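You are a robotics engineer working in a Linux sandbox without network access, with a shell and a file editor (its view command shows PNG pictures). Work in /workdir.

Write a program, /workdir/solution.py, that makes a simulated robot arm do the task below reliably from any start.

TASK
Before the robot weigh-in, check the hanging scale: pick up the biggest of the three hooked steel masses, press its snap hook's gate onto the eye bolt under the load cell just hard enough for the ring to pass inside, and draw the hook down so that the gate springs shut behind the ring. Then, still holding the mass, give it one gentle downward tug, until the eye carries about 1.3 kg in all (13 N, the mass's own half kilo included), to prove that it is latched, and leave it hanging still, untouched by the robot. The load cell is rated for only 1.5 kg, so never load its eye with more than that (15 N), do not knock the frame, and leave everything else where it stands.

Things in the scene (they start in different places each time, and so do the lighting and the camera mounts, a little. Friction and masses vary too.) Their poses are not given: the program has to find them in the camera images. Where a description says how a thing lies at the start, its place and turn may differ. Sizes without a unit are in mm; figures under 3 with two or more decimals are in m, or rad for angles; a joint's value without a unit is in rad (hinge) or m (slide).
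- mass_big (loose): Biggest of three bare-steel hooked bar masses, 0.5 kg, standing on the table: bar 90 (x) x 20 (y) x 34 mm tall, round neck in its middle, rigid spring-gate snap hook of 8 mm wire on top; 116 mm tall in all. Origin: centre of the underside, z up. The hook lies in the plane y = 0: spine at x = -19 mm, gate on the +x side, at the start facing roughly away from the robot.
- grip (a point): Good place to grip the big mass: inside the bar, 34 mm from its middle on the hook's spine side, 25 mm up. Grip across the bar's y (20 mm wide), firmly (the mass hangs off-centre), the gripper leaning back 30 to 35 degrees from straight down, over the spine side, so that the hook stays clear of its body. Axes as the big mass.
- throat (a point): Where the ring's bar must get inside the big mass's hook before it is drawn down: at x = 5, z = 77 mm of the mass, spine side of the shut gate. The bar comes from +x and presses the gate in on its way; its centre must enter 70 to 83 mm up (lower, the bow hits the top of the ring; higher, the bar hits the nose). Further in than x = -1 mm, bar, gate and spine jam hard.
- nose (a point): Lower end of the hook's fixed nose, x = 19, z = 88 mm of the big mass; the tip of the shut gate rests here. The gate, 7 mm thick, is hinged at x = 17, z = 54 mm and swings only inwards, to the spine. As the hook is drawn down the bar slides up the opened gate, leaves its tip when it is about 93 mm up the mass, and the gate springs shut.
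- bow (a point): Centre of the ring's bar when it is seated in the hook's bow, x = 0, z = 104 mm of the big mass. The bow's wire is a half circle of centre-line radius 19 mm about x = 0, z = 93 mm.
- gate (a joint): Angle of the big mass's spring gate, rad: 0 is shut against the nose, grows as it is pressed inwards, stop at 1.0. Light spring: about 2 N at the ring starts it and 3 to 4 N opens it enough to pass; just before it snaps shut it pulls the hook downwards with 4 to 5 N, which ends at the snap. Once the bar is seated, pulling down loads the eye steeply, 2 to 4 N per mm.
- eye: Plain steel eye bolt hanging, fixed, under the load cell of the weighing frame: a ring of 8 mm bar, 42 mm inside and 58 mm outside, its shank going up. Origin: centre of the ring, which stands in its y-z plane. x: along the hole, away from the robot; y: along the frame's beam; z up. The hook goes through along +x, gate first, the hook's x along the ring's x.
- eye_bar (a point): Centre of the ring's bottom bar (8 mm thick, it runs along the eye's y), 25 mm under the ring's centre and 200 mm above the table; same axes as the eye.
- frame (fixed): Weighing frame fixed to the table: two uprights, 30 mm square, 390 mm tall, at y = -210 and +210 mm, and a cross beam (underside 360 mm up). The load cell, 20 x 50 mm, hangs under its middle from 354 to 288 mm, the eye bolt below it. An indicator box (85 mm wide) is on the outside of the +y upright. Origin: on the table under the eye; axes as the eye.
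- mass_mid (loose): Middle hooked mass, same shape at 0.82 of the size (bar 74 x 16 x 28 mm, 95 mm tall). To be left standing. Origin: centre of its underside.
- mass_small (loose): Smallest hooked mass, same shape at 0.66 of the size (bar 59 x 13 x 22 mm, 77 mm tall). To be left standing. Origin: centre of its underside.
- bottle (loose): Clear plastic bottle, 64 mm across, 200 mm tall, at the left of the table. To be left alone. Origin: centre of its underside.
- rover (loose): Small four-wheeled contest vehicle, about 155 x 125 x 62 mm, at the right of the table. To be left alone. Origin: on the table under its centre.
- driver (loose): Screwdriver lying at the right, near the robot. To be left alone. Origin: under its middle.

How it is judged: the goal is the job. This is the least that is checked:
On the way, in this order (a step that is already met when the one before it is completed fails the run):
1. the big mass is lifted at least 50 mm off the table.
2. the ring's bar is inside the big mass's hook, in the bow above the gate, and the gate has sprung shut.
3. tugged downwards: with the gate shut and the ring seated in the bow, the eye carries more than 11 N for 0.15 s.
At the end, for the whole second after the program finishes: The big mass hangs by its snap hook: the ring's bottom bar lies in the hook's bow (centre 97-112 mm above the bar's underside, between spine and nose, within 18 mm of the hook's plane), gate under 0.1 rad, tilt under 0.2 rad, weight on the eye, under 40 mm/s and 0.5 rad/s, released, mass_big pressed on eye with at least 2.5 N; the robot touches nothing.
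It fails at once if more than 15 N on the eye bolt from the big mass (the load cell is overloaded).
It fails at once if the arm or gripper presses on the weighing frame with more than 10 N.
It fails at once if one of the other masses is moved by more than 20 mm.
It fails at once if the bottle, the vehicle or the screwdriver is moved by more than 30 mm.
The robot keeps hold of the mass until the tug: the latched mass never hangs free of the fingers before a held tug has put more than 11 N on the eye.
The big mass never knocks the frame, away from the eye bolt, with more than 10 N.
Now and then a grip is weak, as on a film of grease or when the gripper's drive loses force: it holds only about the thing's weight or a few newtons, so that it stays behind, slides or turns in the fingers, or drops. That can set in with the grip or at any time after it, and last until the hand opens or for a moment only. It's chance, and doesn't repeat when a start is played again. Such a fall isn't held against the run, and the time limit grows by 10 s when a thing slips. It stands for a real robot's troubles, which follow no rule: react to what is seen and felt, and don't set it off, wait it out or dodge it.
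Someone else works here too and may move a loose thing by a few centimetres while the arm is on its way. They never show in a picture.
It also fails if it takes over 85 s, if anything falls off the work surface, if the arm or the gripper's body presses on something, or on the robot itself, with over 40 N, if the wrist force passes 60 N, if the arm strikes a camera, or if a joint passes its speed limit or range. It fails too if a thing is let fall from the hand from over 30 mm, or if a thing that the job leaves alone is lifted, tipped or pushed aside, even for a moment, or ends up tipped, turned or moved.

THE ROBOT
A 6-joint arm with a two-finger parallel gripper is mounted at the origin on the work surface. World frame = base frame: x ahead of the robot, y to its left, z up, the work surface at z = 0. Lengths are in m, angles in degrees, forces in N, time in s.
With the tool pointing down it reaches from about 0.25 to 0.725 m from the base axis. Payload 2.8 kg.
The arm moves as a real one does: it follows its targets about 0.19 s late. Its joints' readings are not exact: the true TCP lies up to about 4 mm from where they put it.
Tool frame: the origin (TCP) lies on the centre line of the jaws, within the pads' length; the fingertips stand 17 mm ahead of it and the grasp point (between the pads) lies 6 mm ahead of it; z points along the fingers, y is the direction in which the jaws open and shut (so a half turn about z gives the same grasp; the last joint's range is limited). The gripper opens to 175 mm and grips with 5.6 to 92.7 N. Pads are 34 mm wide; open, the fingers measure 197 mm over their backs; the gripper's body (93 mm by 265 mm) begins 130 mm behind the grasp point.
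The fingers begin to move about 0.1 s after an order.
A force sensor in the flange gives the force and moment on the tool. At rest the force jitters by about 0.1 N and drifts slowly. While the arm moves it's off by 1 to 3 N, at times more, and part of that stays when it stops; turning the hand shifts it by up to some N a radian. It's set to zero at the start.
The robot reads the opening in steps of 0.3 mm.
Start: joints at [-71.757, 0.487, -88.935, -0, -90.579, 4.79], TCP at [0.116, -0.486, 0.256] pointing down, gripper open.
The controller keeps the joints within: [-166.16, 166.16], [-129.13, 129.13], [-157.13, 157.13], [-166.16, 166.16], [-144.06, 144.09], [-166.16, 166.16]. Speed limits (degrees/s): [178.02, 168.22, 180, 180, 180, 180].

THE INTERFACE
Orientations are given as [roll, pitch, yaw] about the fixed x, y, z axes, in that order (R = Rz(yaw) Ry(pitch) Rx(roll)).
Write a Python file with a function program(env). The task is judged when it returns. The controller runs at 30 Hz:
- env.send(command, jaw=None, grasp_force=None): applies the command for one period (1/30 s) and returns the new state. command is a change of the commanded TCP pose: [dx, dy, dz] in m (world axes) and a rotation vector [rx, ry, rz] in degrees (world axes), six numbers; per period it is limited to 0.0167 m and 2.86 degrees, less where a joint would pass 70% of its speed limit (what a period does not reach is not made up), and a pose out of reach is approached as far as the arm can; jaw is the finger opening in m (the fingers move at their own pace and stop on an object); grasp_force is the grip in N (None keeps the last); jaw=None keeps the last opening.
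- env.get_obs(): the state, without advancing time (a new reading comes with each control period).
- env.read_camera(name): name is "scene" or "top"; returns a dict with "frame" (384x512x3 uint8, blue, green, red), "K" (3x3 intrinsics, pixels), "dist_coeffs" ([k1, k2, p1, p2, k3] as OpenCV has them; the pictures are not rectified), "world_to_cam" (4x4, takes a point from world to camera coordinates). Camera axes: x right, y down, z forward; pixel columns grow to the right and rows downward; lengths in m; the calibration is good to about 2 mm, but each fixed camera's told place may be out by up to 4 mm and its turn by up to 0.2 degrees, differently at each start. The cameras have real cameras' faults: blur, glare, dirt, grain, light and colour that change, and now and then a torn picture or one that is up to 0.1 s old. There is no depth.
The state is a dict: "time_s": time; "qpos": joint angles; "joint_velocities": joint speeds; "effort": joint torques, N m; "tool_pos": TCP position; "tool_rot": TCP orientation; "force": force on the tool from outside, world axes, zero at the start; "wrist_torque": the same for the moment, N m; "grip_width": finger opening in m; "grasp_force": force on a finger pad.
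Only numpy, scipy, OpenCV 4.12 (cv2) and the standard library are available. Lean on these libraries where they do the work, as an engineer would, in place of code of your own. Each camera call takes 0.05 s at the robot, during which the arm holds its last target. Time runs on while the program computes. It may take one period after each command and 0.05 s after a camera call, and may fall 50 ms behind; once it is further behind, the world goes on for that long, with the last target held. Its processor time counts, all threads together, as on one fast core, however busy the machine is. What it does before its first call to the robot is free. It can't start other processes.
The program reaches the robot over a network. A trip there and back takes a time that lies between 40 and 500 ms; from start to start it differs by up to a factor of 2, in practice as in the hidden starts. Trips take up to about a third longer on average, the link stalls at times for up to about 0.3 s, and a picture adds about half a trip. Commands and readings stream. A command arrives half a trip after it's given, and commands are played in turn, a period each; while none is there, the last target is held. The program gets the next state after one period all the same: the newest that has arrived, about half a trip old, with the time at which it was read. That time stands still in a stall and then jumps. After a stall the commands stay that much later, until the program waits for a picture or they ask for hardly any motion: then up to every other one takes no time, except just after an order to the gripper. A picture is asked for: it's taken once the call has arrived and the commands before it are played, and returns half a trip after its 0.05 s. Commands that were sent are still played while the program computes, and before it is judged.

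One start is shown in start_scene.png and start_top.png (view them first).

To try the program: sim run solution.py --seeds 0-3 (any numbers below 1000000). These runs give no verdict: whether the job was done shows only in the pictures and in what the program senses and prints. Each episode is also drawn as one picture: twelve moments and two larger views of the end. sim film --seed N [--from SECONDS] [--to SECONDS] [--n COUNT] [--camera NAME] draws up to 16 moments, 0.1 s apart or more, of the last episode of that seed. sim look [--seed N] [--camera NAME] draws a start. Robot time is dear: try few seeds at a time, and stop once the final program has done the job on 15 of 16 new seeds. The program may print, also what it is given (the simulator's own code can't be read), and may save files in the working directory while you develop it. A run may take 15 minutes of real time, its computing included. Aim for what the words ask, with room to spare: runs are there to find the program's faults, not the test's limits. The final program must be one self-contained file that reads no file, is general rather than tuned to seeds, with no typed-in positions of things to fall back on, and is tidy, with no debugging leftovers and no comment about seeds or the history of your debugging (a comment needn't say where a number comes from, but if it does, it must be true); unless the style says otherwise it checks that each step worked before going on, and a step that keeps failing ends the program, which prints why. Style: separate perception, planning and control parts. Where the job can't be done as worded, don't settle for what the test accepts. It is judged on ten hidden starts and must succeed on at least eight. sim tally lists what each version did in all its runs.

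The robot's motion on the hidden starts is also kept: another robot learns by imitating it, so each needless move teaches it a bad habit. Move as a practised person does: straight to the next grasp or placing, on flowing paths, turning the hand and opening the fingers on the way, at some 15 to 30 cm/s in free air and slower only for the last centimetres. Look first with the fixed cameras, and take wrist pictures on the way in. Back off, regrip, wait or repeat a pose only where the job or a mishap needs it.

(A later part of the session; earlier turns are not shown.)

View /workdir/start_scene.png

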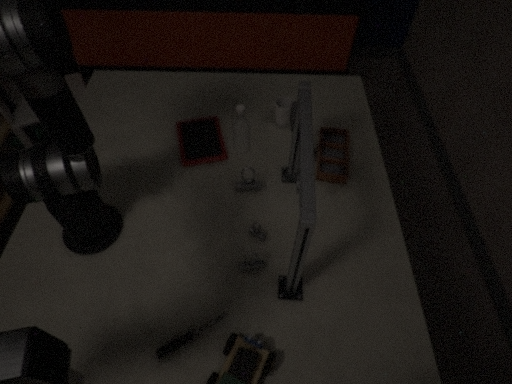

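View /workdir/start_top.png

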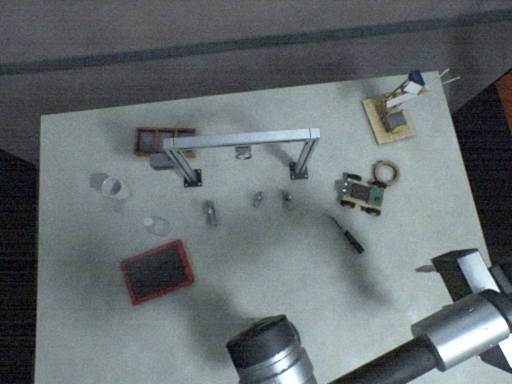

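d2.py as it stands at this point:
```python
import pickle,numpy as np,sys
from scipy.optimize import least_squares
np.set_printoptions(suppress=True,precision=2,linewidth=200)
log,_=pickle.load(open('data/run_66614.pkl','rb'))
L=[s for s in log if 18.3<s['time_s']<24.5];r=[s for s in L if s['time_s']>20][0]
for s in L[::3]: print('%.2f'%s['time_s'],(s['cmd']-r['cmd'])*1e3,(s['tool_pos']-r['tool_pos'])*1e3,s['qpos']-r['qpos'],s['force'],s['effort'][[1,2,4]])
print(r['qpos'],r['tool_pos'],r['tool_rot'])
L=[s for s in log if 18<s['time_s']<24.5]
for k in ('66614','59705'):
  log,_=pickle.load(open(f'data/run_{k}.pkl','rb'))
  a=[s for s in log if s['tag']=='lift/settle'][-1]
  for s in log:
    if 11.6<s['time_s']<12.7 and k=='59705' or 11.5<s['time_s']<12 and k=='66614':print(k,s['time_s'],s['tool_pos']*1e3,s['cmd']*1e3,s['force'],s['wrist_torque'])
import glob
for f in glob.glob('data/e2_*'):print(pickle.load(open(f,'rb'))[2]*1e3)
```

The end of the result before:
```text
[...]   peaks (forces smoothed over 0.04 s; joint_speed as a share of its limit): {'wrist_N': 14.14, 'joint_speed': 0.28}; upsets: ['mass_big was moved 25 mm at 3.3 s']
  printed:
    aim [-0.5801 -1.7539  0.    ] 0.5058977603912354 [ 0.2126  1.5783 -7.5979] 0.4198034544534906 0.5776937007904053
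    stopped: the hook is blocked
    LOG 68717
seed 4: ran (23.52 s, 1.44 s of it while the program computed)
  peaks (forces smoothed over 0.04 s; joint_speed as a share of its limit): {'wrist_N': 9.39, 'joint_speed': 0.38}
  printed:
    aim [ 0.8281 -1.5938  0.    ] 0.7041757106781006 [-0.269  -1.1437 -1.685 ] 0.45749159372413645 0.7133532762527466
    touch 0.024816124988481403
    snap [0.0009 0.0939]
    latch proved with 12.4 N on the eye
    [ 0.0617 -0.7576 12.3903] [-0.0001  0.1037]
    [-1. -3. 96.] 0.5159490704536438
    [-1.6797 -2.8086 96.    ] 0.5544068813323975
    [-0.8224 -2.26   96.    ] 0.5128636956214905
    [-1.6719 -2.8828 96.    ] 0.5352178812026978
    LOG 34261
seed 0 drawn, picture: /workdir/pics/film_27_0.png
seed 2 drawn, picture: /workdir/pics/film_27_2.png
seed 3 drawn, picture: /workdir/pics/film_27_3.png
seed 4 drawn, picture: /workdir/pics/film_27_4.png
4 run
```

```bash
cd /workdir; python3 plot.py 37923,68717 4
```

View /workdir/pics/p.png

View /workdir/pics/l.png

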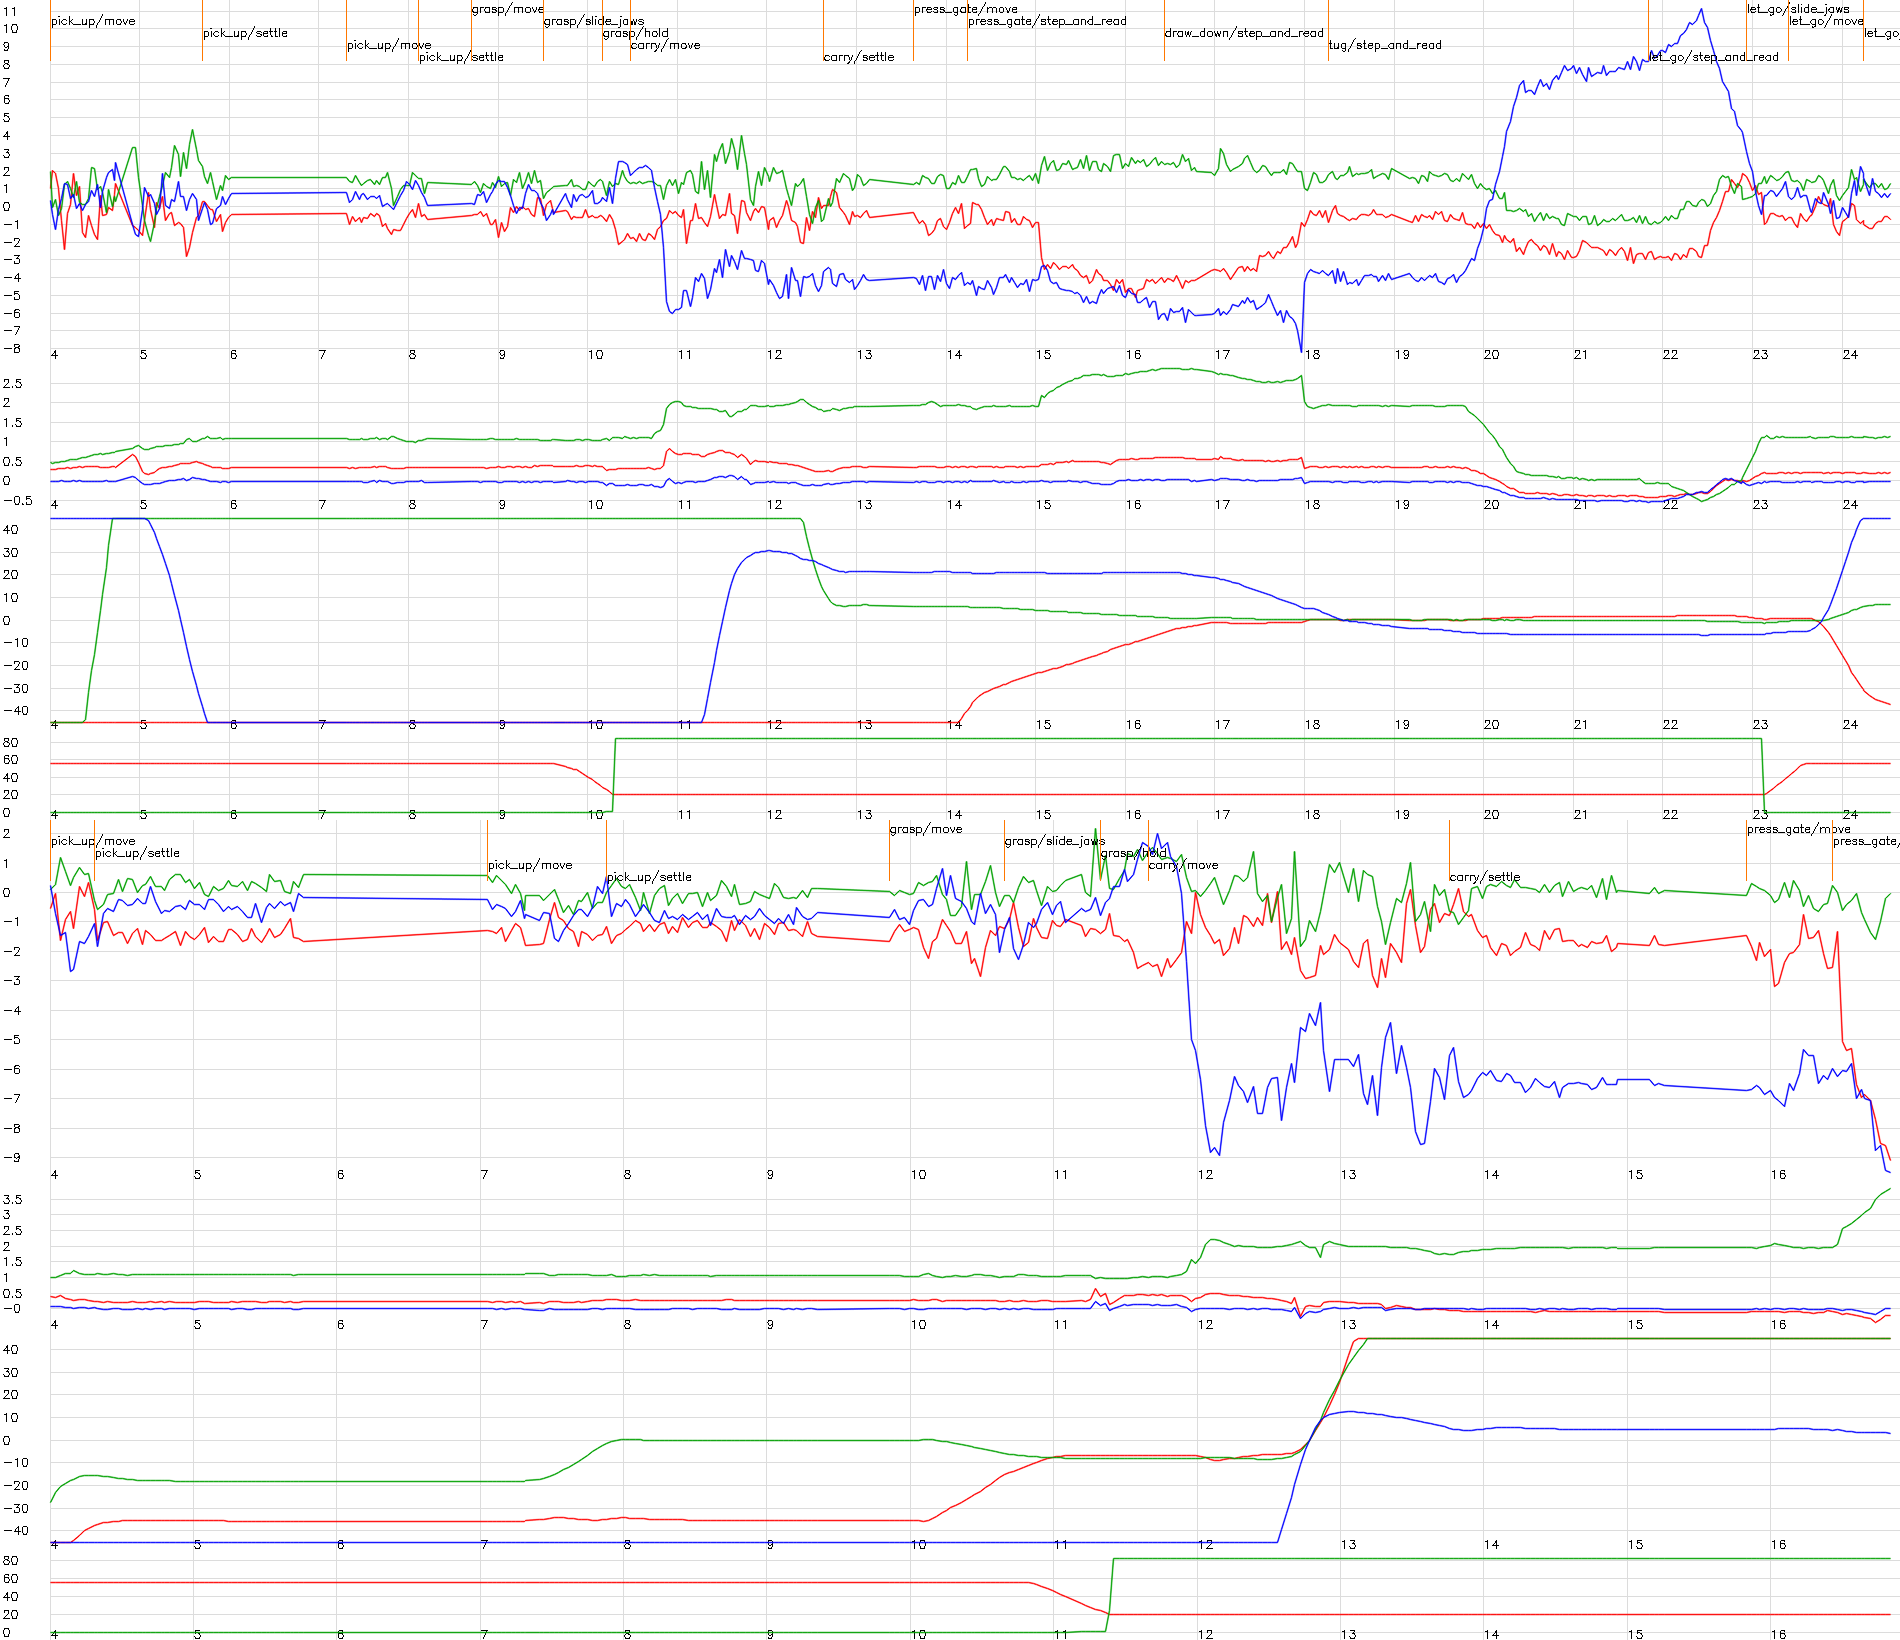

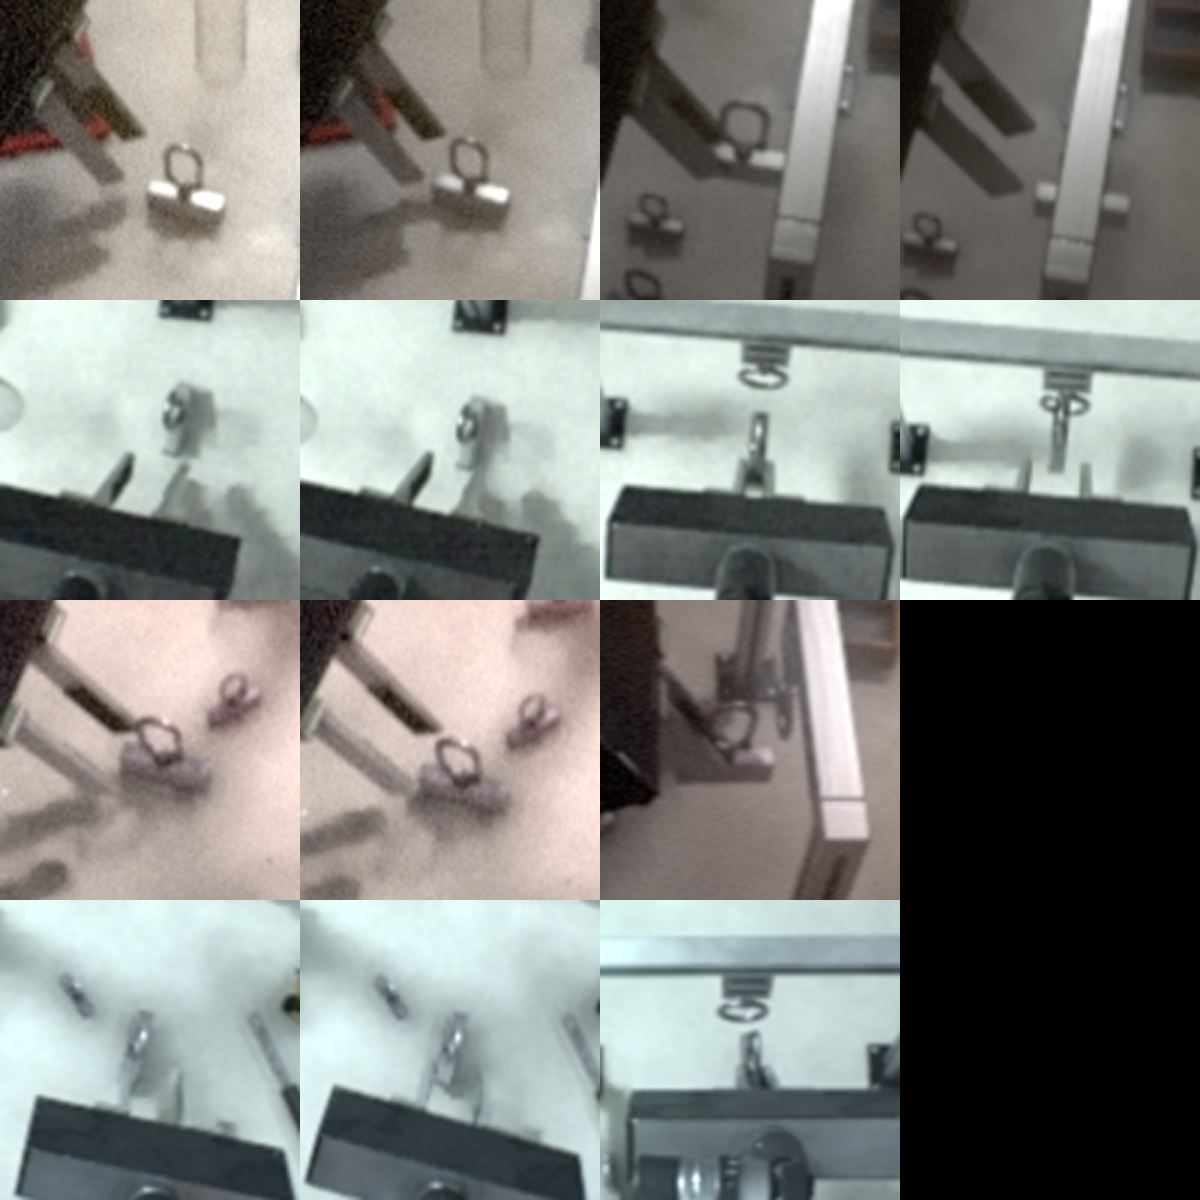

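```bash
cd /workdir; cat > d2.py <<'E'
import pickle,numpy as np,sys
np.set_printoptions(suppress=True,precision=2,linewidth=200)
log,_=pickle.load(open('data/run_68717.pkl','rb'))
for s in log[::8]: print('%.2f'%s['time_s'],s['tag'],(s['cmd'])*1e3,(s['tool_pos']-s['cmd'])*1e3,s['qpos'].round(0),s['tool_rot'].round(1))
for k in ('37923','46082','34261'):
  log,_=pickle.load(open(f'data/run_{k}.pkl','rb'));print(k,'minJ5',max(s['qpos'][4] for s in log),min(s['qpos'][2] for s in log))
  i=[j for j,s in enumerate(log) if s['tag'].startswith('let_go')][0];r=log[i]
  for s in log[i-3:i+42:3]: print('%.2f'%s['time_s'],(s['cmd']-r['cmd'])*1e3,(s['tool_pos']-r['tool_pos'])*1e3,s['qpos']-r['qpos'],s['force'],s['effort'][[1,2,4]])
E
python3 d2.py
```

View /workdir/pics/film_27_3.png

```text
1.84 pick_up/move [ 116.27 -485.96  254.9 ] [-0.02 -0.    0.  ] [-72.   1. -89.   0. -91.   5.] [-180.     0.1  -76.5]
2.10 pick_up/move [ 126.36 -483.12  254.87] [-10.11  -2.84   0.04] [-72.   1. -89.   0. -91.   5.] [-180.     0.1  -76.5]
2.38 pick_up/move [ 174.65 -456.93  253.38] [-44.74 -25.01   1.32] [-70.  -1. -90.   0. -90.   4.] [-179.5   -0.8  -74.8]
2.63 pick_up/move [ 227.82 -398.99  246.92] [-50.82 -55.     6.29] [-65.  -6. -95.   2. -87.   3.] [-177.8   -4.   -68.2]
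2.91 pick_up/move [ 267.61 -330.81  234.7 ] [-37.55 -64.21  12.56] [ -58.  -16. -105.    4.  -82.    0.] [-176.1   -8.9  -58.8]
3.17 pick_up/move [ 299.24 -260.05  215.25] [-29.76 -66.97  19.76] [ -49.  -28. -116.    5.  -78.   -1.] [-175.1  -14.1  -49.4]
3.44 pick_up/move [ 326.46 -191.45  184.77] [-24.7  -64.03  30.1 ] [ -39.  -41. -127.    5.  -74.   -1.] [-174.8  -19.4  -39.8]
3.71 pick_up/move [ 351.93 -135.8   135.45] [-23.32 -52.    47.55] [ -26.  -53. -138.    3.  -70.    2.] [-175.7  -24.6  -29.8]
3.98 pick_up/move [ 369.01 -119.46   86.22] [-15.07 -15.49  47.09] [ -15.  -62. -150.    0.  -63.    4.] [-177.4  -29.5  -19.5]
4.24 pick_up/move [ 372.   -119.51   76.17] [-0.74 -0.32 15.39] [ -13.  -64. -156.    1.  -55.   -1.] [-179.4  -32.4  -12.2]
4.51 pick_up/settle [ 372.   -119.51   76.16] [ 3.74 -1.75  5.06] [ -13.  -62. -157.    2.  -52.   -3.] [-179.8  -32.8  -10.8]
4.78 pick_up/settle [ 372.   -119.51   76.16] [ 3.89 -2.58  3.93] [ -14.  -62. -157.    2.  -52.   -4.] [-179.9  -32.8  -10.7]
5.04 pick_up/settle [ 372.   -119.51   76.16] [ 3.71 -2.68  3.49] [ -14.  -62. -157.    2.  -52.   -4.] [-179.9  -32.8  -10.7]
5.31 pick_up/settle [ 372.   -119.51   76.16] [ 3.66 -2.69  3.39] [ -14.  -62. -157.    2.  -52.   -4.] [-179.9  -32.8  -10.7]
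5.57 pick_up/settle [ 372.   -119.51   76.16] [ 3.65 -2.69  3.37] [ -14.  -62. -157.    2.  -52.   -4.] [-179.9  -32.8  -10.7]
7.08 pick_up/move [ 372.02 -119.44   76.16] [ 3.62 -2.76  3.36] [ -14.  -62. -157.    2.  -52.   -4.] [-179.9  -32.8  -10.7]
7.32 pick_up/move [ 370.61 -110.81   77.91] [  5.06 -11.3    1.61] [ -14.  -62. -157.    2.  -52.   -4.] [-179.7  -32.8  -11. ]
7.62 pick_up/move [360.79 -95.88  79.37] [ 16.08 -20.38   2.63] [ -11.  -62. -157.   -0.  -53.    1.] [-179.7  -32.5  -12. ]
7.88 pick_up/settle [360.96 -95.24  76.16] [ 15.43 -10.19  13.01] [  -6.  -64. -157.   -4.  -55.    9.] [-179.5  -32.1  -13.6]
8.14 pick_up/settle [360.96 -95.24  76.16] [15.61 -8.84 12.77] [  -5.  -64. -157.   -6.  -55.   11.] [-179.5  -32.   -14.4]
8.41 pick_up/settle [360.96 -95.24  76.16] [15.16 -9.11 12.23] [  -5.  -64. -157.   -6.  -55.   12.] [-179.5  -31.8  -14.5]
8.68 pick_up/settle [360.96 -95.24  76.16] [15.09 -8.9  12.1 ] [  -5.  -64. -157.   -6.  -55.   12.] [-179.6  -31.8  -14.4]
8.95 pick_up/settle [360.96 -95.24  76.16] [15.07 -8.84 12.07] [  -5.  -64. -157.   -6.  -55.   12.] [-179.6  -31.8  -14.4]
9.21 pick_up/settle [360.96 -95.24  76.16] [15.06 -8.84 12.06] [  -5.  -64. -157.   -6.  -55.   12.] [-179.6  -31.8  -14.4]
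9.96 grasp/move [362.52 -95.69  73.64] [13.5  -8.39 14.58] [  -5.  -64. -157.   -6.  -55.   12.] [-179.6  -31.8  -14.4]
10.22 grasp/move [375.26 -99.32  53.1 ] [ 4.08 -5.31 30.45] [  -5.  -62. -157.   -6.  -53.   11.] [-179.8  -31.8  -13.9]
10.49 grasp/move [ 388.   -102.95   32.55] [ 0.79 -4.8  27.96] [  -6.  -56. -157.   -5.  -47.   10.] [-179.8  -31.4  -13.3]
10.76 grasp/slide_jaws [ 389.56 -103.4    30.03] [ 8.94 -7.44 10.94] [  -7.  -49. -156.   -4.  -42.    8.] [-179.8  -31.2  -12.8]
11.02 grasp/slide_jaws [ 389.56 -103.4    30.03] [14.38 -8.53 11.82] [  -7.  -48. -156.   -4.  -40.    7.] [-179.6  -31.7  -12.9]
11.29 grasp/slide_jaws [ 389.56 -103.4    30.03] [15.16 -8.68 12.26] [  -8.  -48. -156.   -4.  -40.    7.] [-179.6  -31.8  -12.9]
11.56 grasp/hold [ 389.56 -103.4    30.03] [15.19 -8.85 12.26] [  -8.  -48. -156.   -4.  -40.    7.] [-179.6  -31.8  -12.9]
11.82 carry/move [ 389.56 -103.4    34.66] [15.2  -8.85  7.63] [  -8.  -48. -156.   -4.  -40.    7.] [-179.6  -31.8  -12.9]
12.09 carry/move [ 389.56 -103.38   77.39] [ 13.17  -8.4  -33.08] [  -8.  -48. -156.   -3.  -41.    7.] [-179.6  -31.4  -12.7]
12.35 carry/move [ 389.7  -102.43  135.59] [ 14.53  -9.87 -53.62] [  -9.  -51. -152.   -1.  -47.    2.] [-179.6  -31.5  -11.2]
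12.62 carry/move [408.58 -76.07 173.24] [ -3.31 -35.7  -32.54] [ -11.  -52. -146.    2.  -55.   -3.] [-179.5  -31.4   -8.9]
12.88 carry/move [459.67 -48.88 172.12] [-38.19 -43.06  10.9 ] [  -8.  -50. -140.    2.  -59.   -2.] [-179.2  -31.7   -7. ]
13.16 carry/move [516.22 -35.54 169.31] [-48.57 -26.26  15.89] [  -2.  -40. -134.    0.  -54.    1.] [-179.1  -31.    -4.2]
13.43 carry/move [569.5  -30.32 166.61] [-46.53 -18.08  16.26] [  -1.  -28. -127.    1.  -50.    0.] [-179.3  -30.7   -1.7]
13.69 carry/move [584.98 -29.71 165.83] [ -9.24 -10.76  13.55] [  -1.  -17. -120.    2.  -47.   -3.] [-179.2  -30.5    0.6]
13.96 carry/settle [585.01 -29.71 165.83] [11.74 -9.19 11.83] [  -1.  -13. -117.    3.  -46.   -4.] [-179.1  -30.5    1.5]
14.22 carry/settle [585.01 -29.71 165.83] [14.52 -8.85 12.74] [  -1.  -13. -116.    3.  -46.   -5.] [-179.1  -30.7    1.6]
14.49 carry/settle [585.01 -29.71 165.83] [14.91 -8.83 12.17] [  -1.  -13. -116.    3.  -46.   -5.] [-179.1  -30.6    1.6]
14.75 carry/settle [585.01 -29.71 165.83] [15.03 -8.84 12.07] [  -1.  -13. -116.    3.  -46.   -5.] [-179.1  -30.6    1.6]
14.93 carry/settle [585.01 -29.71 165.83] [15.05 -8.84 12.06] [  -1.  -13. -116.    3.  -46.   -5.] [-179.1  -30.6    1.6]
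15.83 press_gate/move [585.28 -29.68 165.83] [14.79 -8.86 12.06] [  -1.  -13. -116.    3.  -46.   -5.] [-179.1  -30.6    1.6]
16.10 press_gate/move [599.77 -28.42 165.83] [  2.86 -10.2   12.43] [  -1.  -12. -116.    3.  -46.   -5.] [-179.1  -30.7    1.6]
16.37 press_gate/move [614.26 -27.15 165.83] [  2.06 -11.1   11.8 ] [  -1.  -10. -114.    3.  -46.   -4.] [-179.   -30.6    1.4]
16.63 press_gate/step_and_read [617.56 -27.04 165.83] [ 9.76 -9.27 10.61] [  -1.   -8. -112.    3.  -45.   -4.] [-179.1  -30.4    1.6]
37923 minJ5 -35.8002822911995 -137.45607990955486
21.73 [0. 0. 0.] [-0.03 -0.    0.03] [ 0.   -0.    0.01  0.01 -0.02 -0.  ] [-2.62 -0.48  7.68] [-2.36 15.36  2.99]
21.83 [0. 0. 0.] [0. 0. 0.] [0. 0. 0. 0. 0. 0.] [-2.57 -0.94  8.18] [-2.15 15.78  2.88]
21.93 [ 0.08 -0.02  0.35] [ 0.01 -0.01 -0.  ] [-0. -0. -0. -0.  0.  0.] [-2.89 -0.98  8.51] [-2.11 15.69  2.89]
22.03 [ 0.17 -0.03  0.71] [ 0.02 -0.02 -0.02] [-0.   -0.   -0.01 -0.01  0.01  0.01] [-2.84 -0.55  8.68] [-4.25 15.45  2.87]
22.13 [ 0.25 -0.05  1.06] [ 0.11 -0.08 -0.04] [-0.   -0.   -0.02 -0.05  0.05  0.04] [-2.63 -0.68  9.18] [-8.22 15.14  2.67]
22.23 [ 0.34 -0.06  1.42] [ 0.22 -0.15 -0.09] [-0.   -0.   -0.05 -0.1   0.1   0.08] [-2.72 -0.16  9.76] [-12.7   14.76   2.51]
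22.33 [ 0.42 -0.08  1.77] [ 0.34 -0.25 -0.14] [ 0.   -0.   -0.08 -0.15  0.15  0.12] [-2.39  0.05 10.27] [-17.39  14.28   2.34]
22.43 [ 0.5  -0.09  2.13] [ 0.44 -0.34 -0.2 ] [ 0.   -0.   -0.11 -0.21  0.21  0.17] [-2.85  0.38 11.18] [-22.14  13.83   2.14]
22.53 [ 0.58 -0.11  2.48] [ 0.46 -0.47 -0.18] [ 0.   -0.02 -0.15 -0.26  0.25  0.22] [-1.36  0.16  9.32] [-22.4   14.2    2.12]
22.63 [ 0.66 -0.12  2.84] [ 0.38 -0.55 -0.14] [ 0.   -0.07 -0.21 -0.3   0.29  0.26] [-0.24  1.54  7.79] [-23.    14.93   2.11]
22.73 [ 0.75 -0.14  3.19] [ 0.27 -0.65 -0.11] [ 0.   -0.12 -0.26 -0.34  0.33  0.3 ] [0.86 1.69 6.47] [-23.94  15.62   2.17]
22.83 [ 0.83 -0.15  3.55] [ 0.09 -0.83 -0.11] [ 0.   -0.16 -0.32 -0.39  0.35  0.36] [1.09 1.32 4.54] [-25.22  16.11   2.29]
22.93 [ 0.88 -0.16  3.79] [-0.31 -1.02 -0.09] [ 0.   -0.25 -0.39 -0.43  0.34  0.42] [1.68 0.46 3.09] [-26.61  17.19   2.07]
23.03 [ 0.88 -0.16  3.79] [-0.85 -1.19 -0.01] [ 0.   -0.36 -0.49 -0.46  0.34  0.47] [1.17 0.73 0.84] [-26.65  19.43   1.96]
23.13 [ 0.88 -0.16  3.79] [-1.21 -1.28  0.14] [ 0.   -0.46 -0.56 -0.47  0.34  0.51] [-1.02  1.69  0.64] [-27.17  21.24   1.83]
46082 minJ5 -29.649718528357706 -148.41707674850448
18.48 [0.   0.   0.04] [-0.02 -0.01  0.  ] [ 0.   -0.   -0.    0.   -0.01 -0.  ] [-5.75 -2.19  3.64] [ 0.09 15.77  2.39]
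18.58 [0. 0. 0.] [0. 0. 0.] [0. 0. 0. 0. 0. 0.] [-5.5  -2.29  3.97] [ 0.1  15.72  2.37]
18.69 [ 0.09 -0.01  0.35] [ 0.01  0.01 -0.  ] [-0.  0.  0.  0.  0.  0.] [-5.83 -2.23  3.9 ] [ 0.16 15.6   2.38]
18.78 [ 0.17 -0.02  0.71] [ 0.03  0.02 -0.01] [-0.    0.   -0.   -0.    0.01  0.  ] [-5.75 -1.99  4.57] [-1.65 15.45  2.37]
18.88 [ 0.26 -0.03  1.06] [ 0.11 -0.05 -0.06] [ 0.    0.   -0.02 -0.04  0.05  0.03] [-5.58 -1.76  5.16] [-5.71 15.24  2.18]
18.98 [ 0.34 -0.04  1.42] [ 0.19 -0.11 -0.11] [ 0.    0.   -0.05 -0.08  0.09  0.06] [-6.43 -1.61  5.4 ] [-10.    14.82   2.03]
19.09 [ 0.43 -0.05  1.77] [ 0.32 -0.2  -0.18] [ 0.    0.   -0.08 -0.13  0.15  0.1 ] [-6.45 -1.06  6.22] [-15.7   14.29   1.81]
19.18 [ 0.51 -0.06  2.13] [ 0.42 -0.28 -0.24] [ 0.    0.   -0.11 -0.18  0.2   0.14] [-6.8  -0.42  7.49] [-19.96  13.85   1.64]
19.28 [ 0.59 -0.07  2.48] [ 0.45 -0.38 -0.18] [ 0.   -0.03 -0.15 -0.23  0.24  0.18] [-5.15  0.    5.39] [-19.88  14.32   1.62]
19.38 [ 0.68 -0.08  2.84] [ 0.38 -0.47 -0.12] [ 0.   -0.08 -0.2  -0.26  0.28  0.22] [-3.82  1.16  3.82] [-20.45  15.02   1.57]
19.48 [ 0.76 -0.09  3.19] [ 0.26 -0.63 -0.05] [ 0.   -0.13 -0.25 -0.31  0.3   0.27] [-3.22  0.44  2.1 ] [-21.    15.5    1.76]
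19.57 [ 0.84 -0.1   3.55] [ 0.13 -0.8   0.02] [ 0.   -0.18 -0.3  -0.35  0.31  0.32] [-2.31  0.15  1.72] [-21.39  15.99   1.91]
19.68 [ 0.92 -0.11  3.91] [-0.17 -1.03  0.13] [ 0.   -0.27 -0.37 -0.4   0.31  0.39] [-2.53 -0.66  0.41] [-23.24  16.65   1.63]
19.78 [ 0.98 -0.12  4.14] [-0.62 -1.24  0.28] [ 0.   -0.39 -0.46 -0.43  0.31  0.45] [-2.17 -1.13 -1.45] [-23.32  18.69   1.46]
19.89 [ 0.98 -0.12  4.14] [-1.04 -1.47  0.45] [ 0.   -0.5  -0.55 -0.47  0.3   0.5 ] [-3.76 -1.75 -3.65] [-24.33  20.65   1.42]
34261 minJ5 -36.656632497025235 -151.13087573819823
17.87 [0. 0. 0.] [-0.01 -0.    0.01] [-0. -0.  0.  0. -0. -0.] [ 1.41 -1.79  7.65] [-7.24 15.33  2.39]
17.97 [0. 0. 0.] [0. 0. 0.] [0. 0. 0. 0. 0. 0.] [ 1.16 -1.98  8.18] [-7.21 15.27  2.38]
18.07 [ 0.08 -0.02  0.36] [ 0.01  0.   -0.  ] [ 0.  0. -0. -0.  0.  0.] [ 1.59 -1.89  7.91] [-7.18 15.26  2.41]
18.16 [ 0.17 -0.04  0.71] [ 0.02 -0.01 -0.01] [ 0.    0.   -0.   -0.01  0.01  0.01] [ 1.32 -1.56  7.44] [-8.88 15.07  2.38]
18.27 [ 0.25 -0.06  1.07] [ 0.09 -0.08 -0.06] [ 0.    0.   -0.03 -0.06  0.04  0.05] [ 1.53 -1.89  8.09] [-12.7   14.85   2.23]
18.37 [ 0.33 -0.07  1.42] [ 0.19 -0.18 -0.12] [ 0.    0.   -0.06 -0.12  0.09  0.1 ] [ 1.36 -1.46  8.53] [-16.79  14.51   2.07]
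18.47 [ 0.42 -0.09  1.78] [ 0.3  -0.29 -0.18] [ 0.   -0.   -0.09 -0.19  0.14  0.16] [ 1.55 -0.61  9.15] [-21.02  14.17   1.89]
18.57 [ 0.5  -0.11  2.14] [ 0.4  -0.4  -0.25] [ 0.   -0.   -0.12 -0.27  0.2   0.22] [ 1.51 -0.58  9.62] [-25.31  13.79   1.7 ]
18.66 [ 0.58 -0.13  2.49] [ 0.51 -0.51 -0.3 ] [ 0.   -0.   -0.16 -0.34  0.25  0.27] [1.41 0.38 9.24] [-28.11  13.54   1.55]
18.77 [ 0.66 -0.15  2.85] [ 0.45 -0.62 -0.27] [ 0.   -0.04 -0.21 -0.39  0.29  0.33] [2.18 1.49 8.21] [-27.96  14.38   1.55]
18.86 [ 0.74 -0.17  3.21] [ 0.38 -0.72 -0.23] [ 0.   -0.08 -0.26 -0.44  0.33  0.38] [2.59 2.04 6.89] [-28.71  14.98   1.48]
18.96 [ 0.82 -0.18  3.56] [ 0.27 -0.92 -0.16] [ 0.   -0.12 -0.32 -0.51  0.35  0.45] [3.23 1.94 5.23] [-29.36  15.46   1.61]
19.06 [ 0.9  -0.2   3.92] [ 0.11 -1.15 -0.08] [ 0.   -0.17 -0.37 -0.58  0.37  0.52] [3.94 2.06 4.53] [-31.45  15.67   1.6 ]
19.17 [ 0.96 -0.21  4.16] [-0.31 -1.47  0.16] [ 0.   -0.28 -0.47 -0.64  0.36  0.62] [3.68 1.02 2.38] [-31.64  17.54   1.37]
19.26 [ 0.96 -0.21  4.16] [-0.72 -1.75  0.38] [ 0.   -0.38 -0.55 -0.69  0.36  0.7 ] [ 3.25  0.12 -0.06] [-32.29  19.5    1.33]
```

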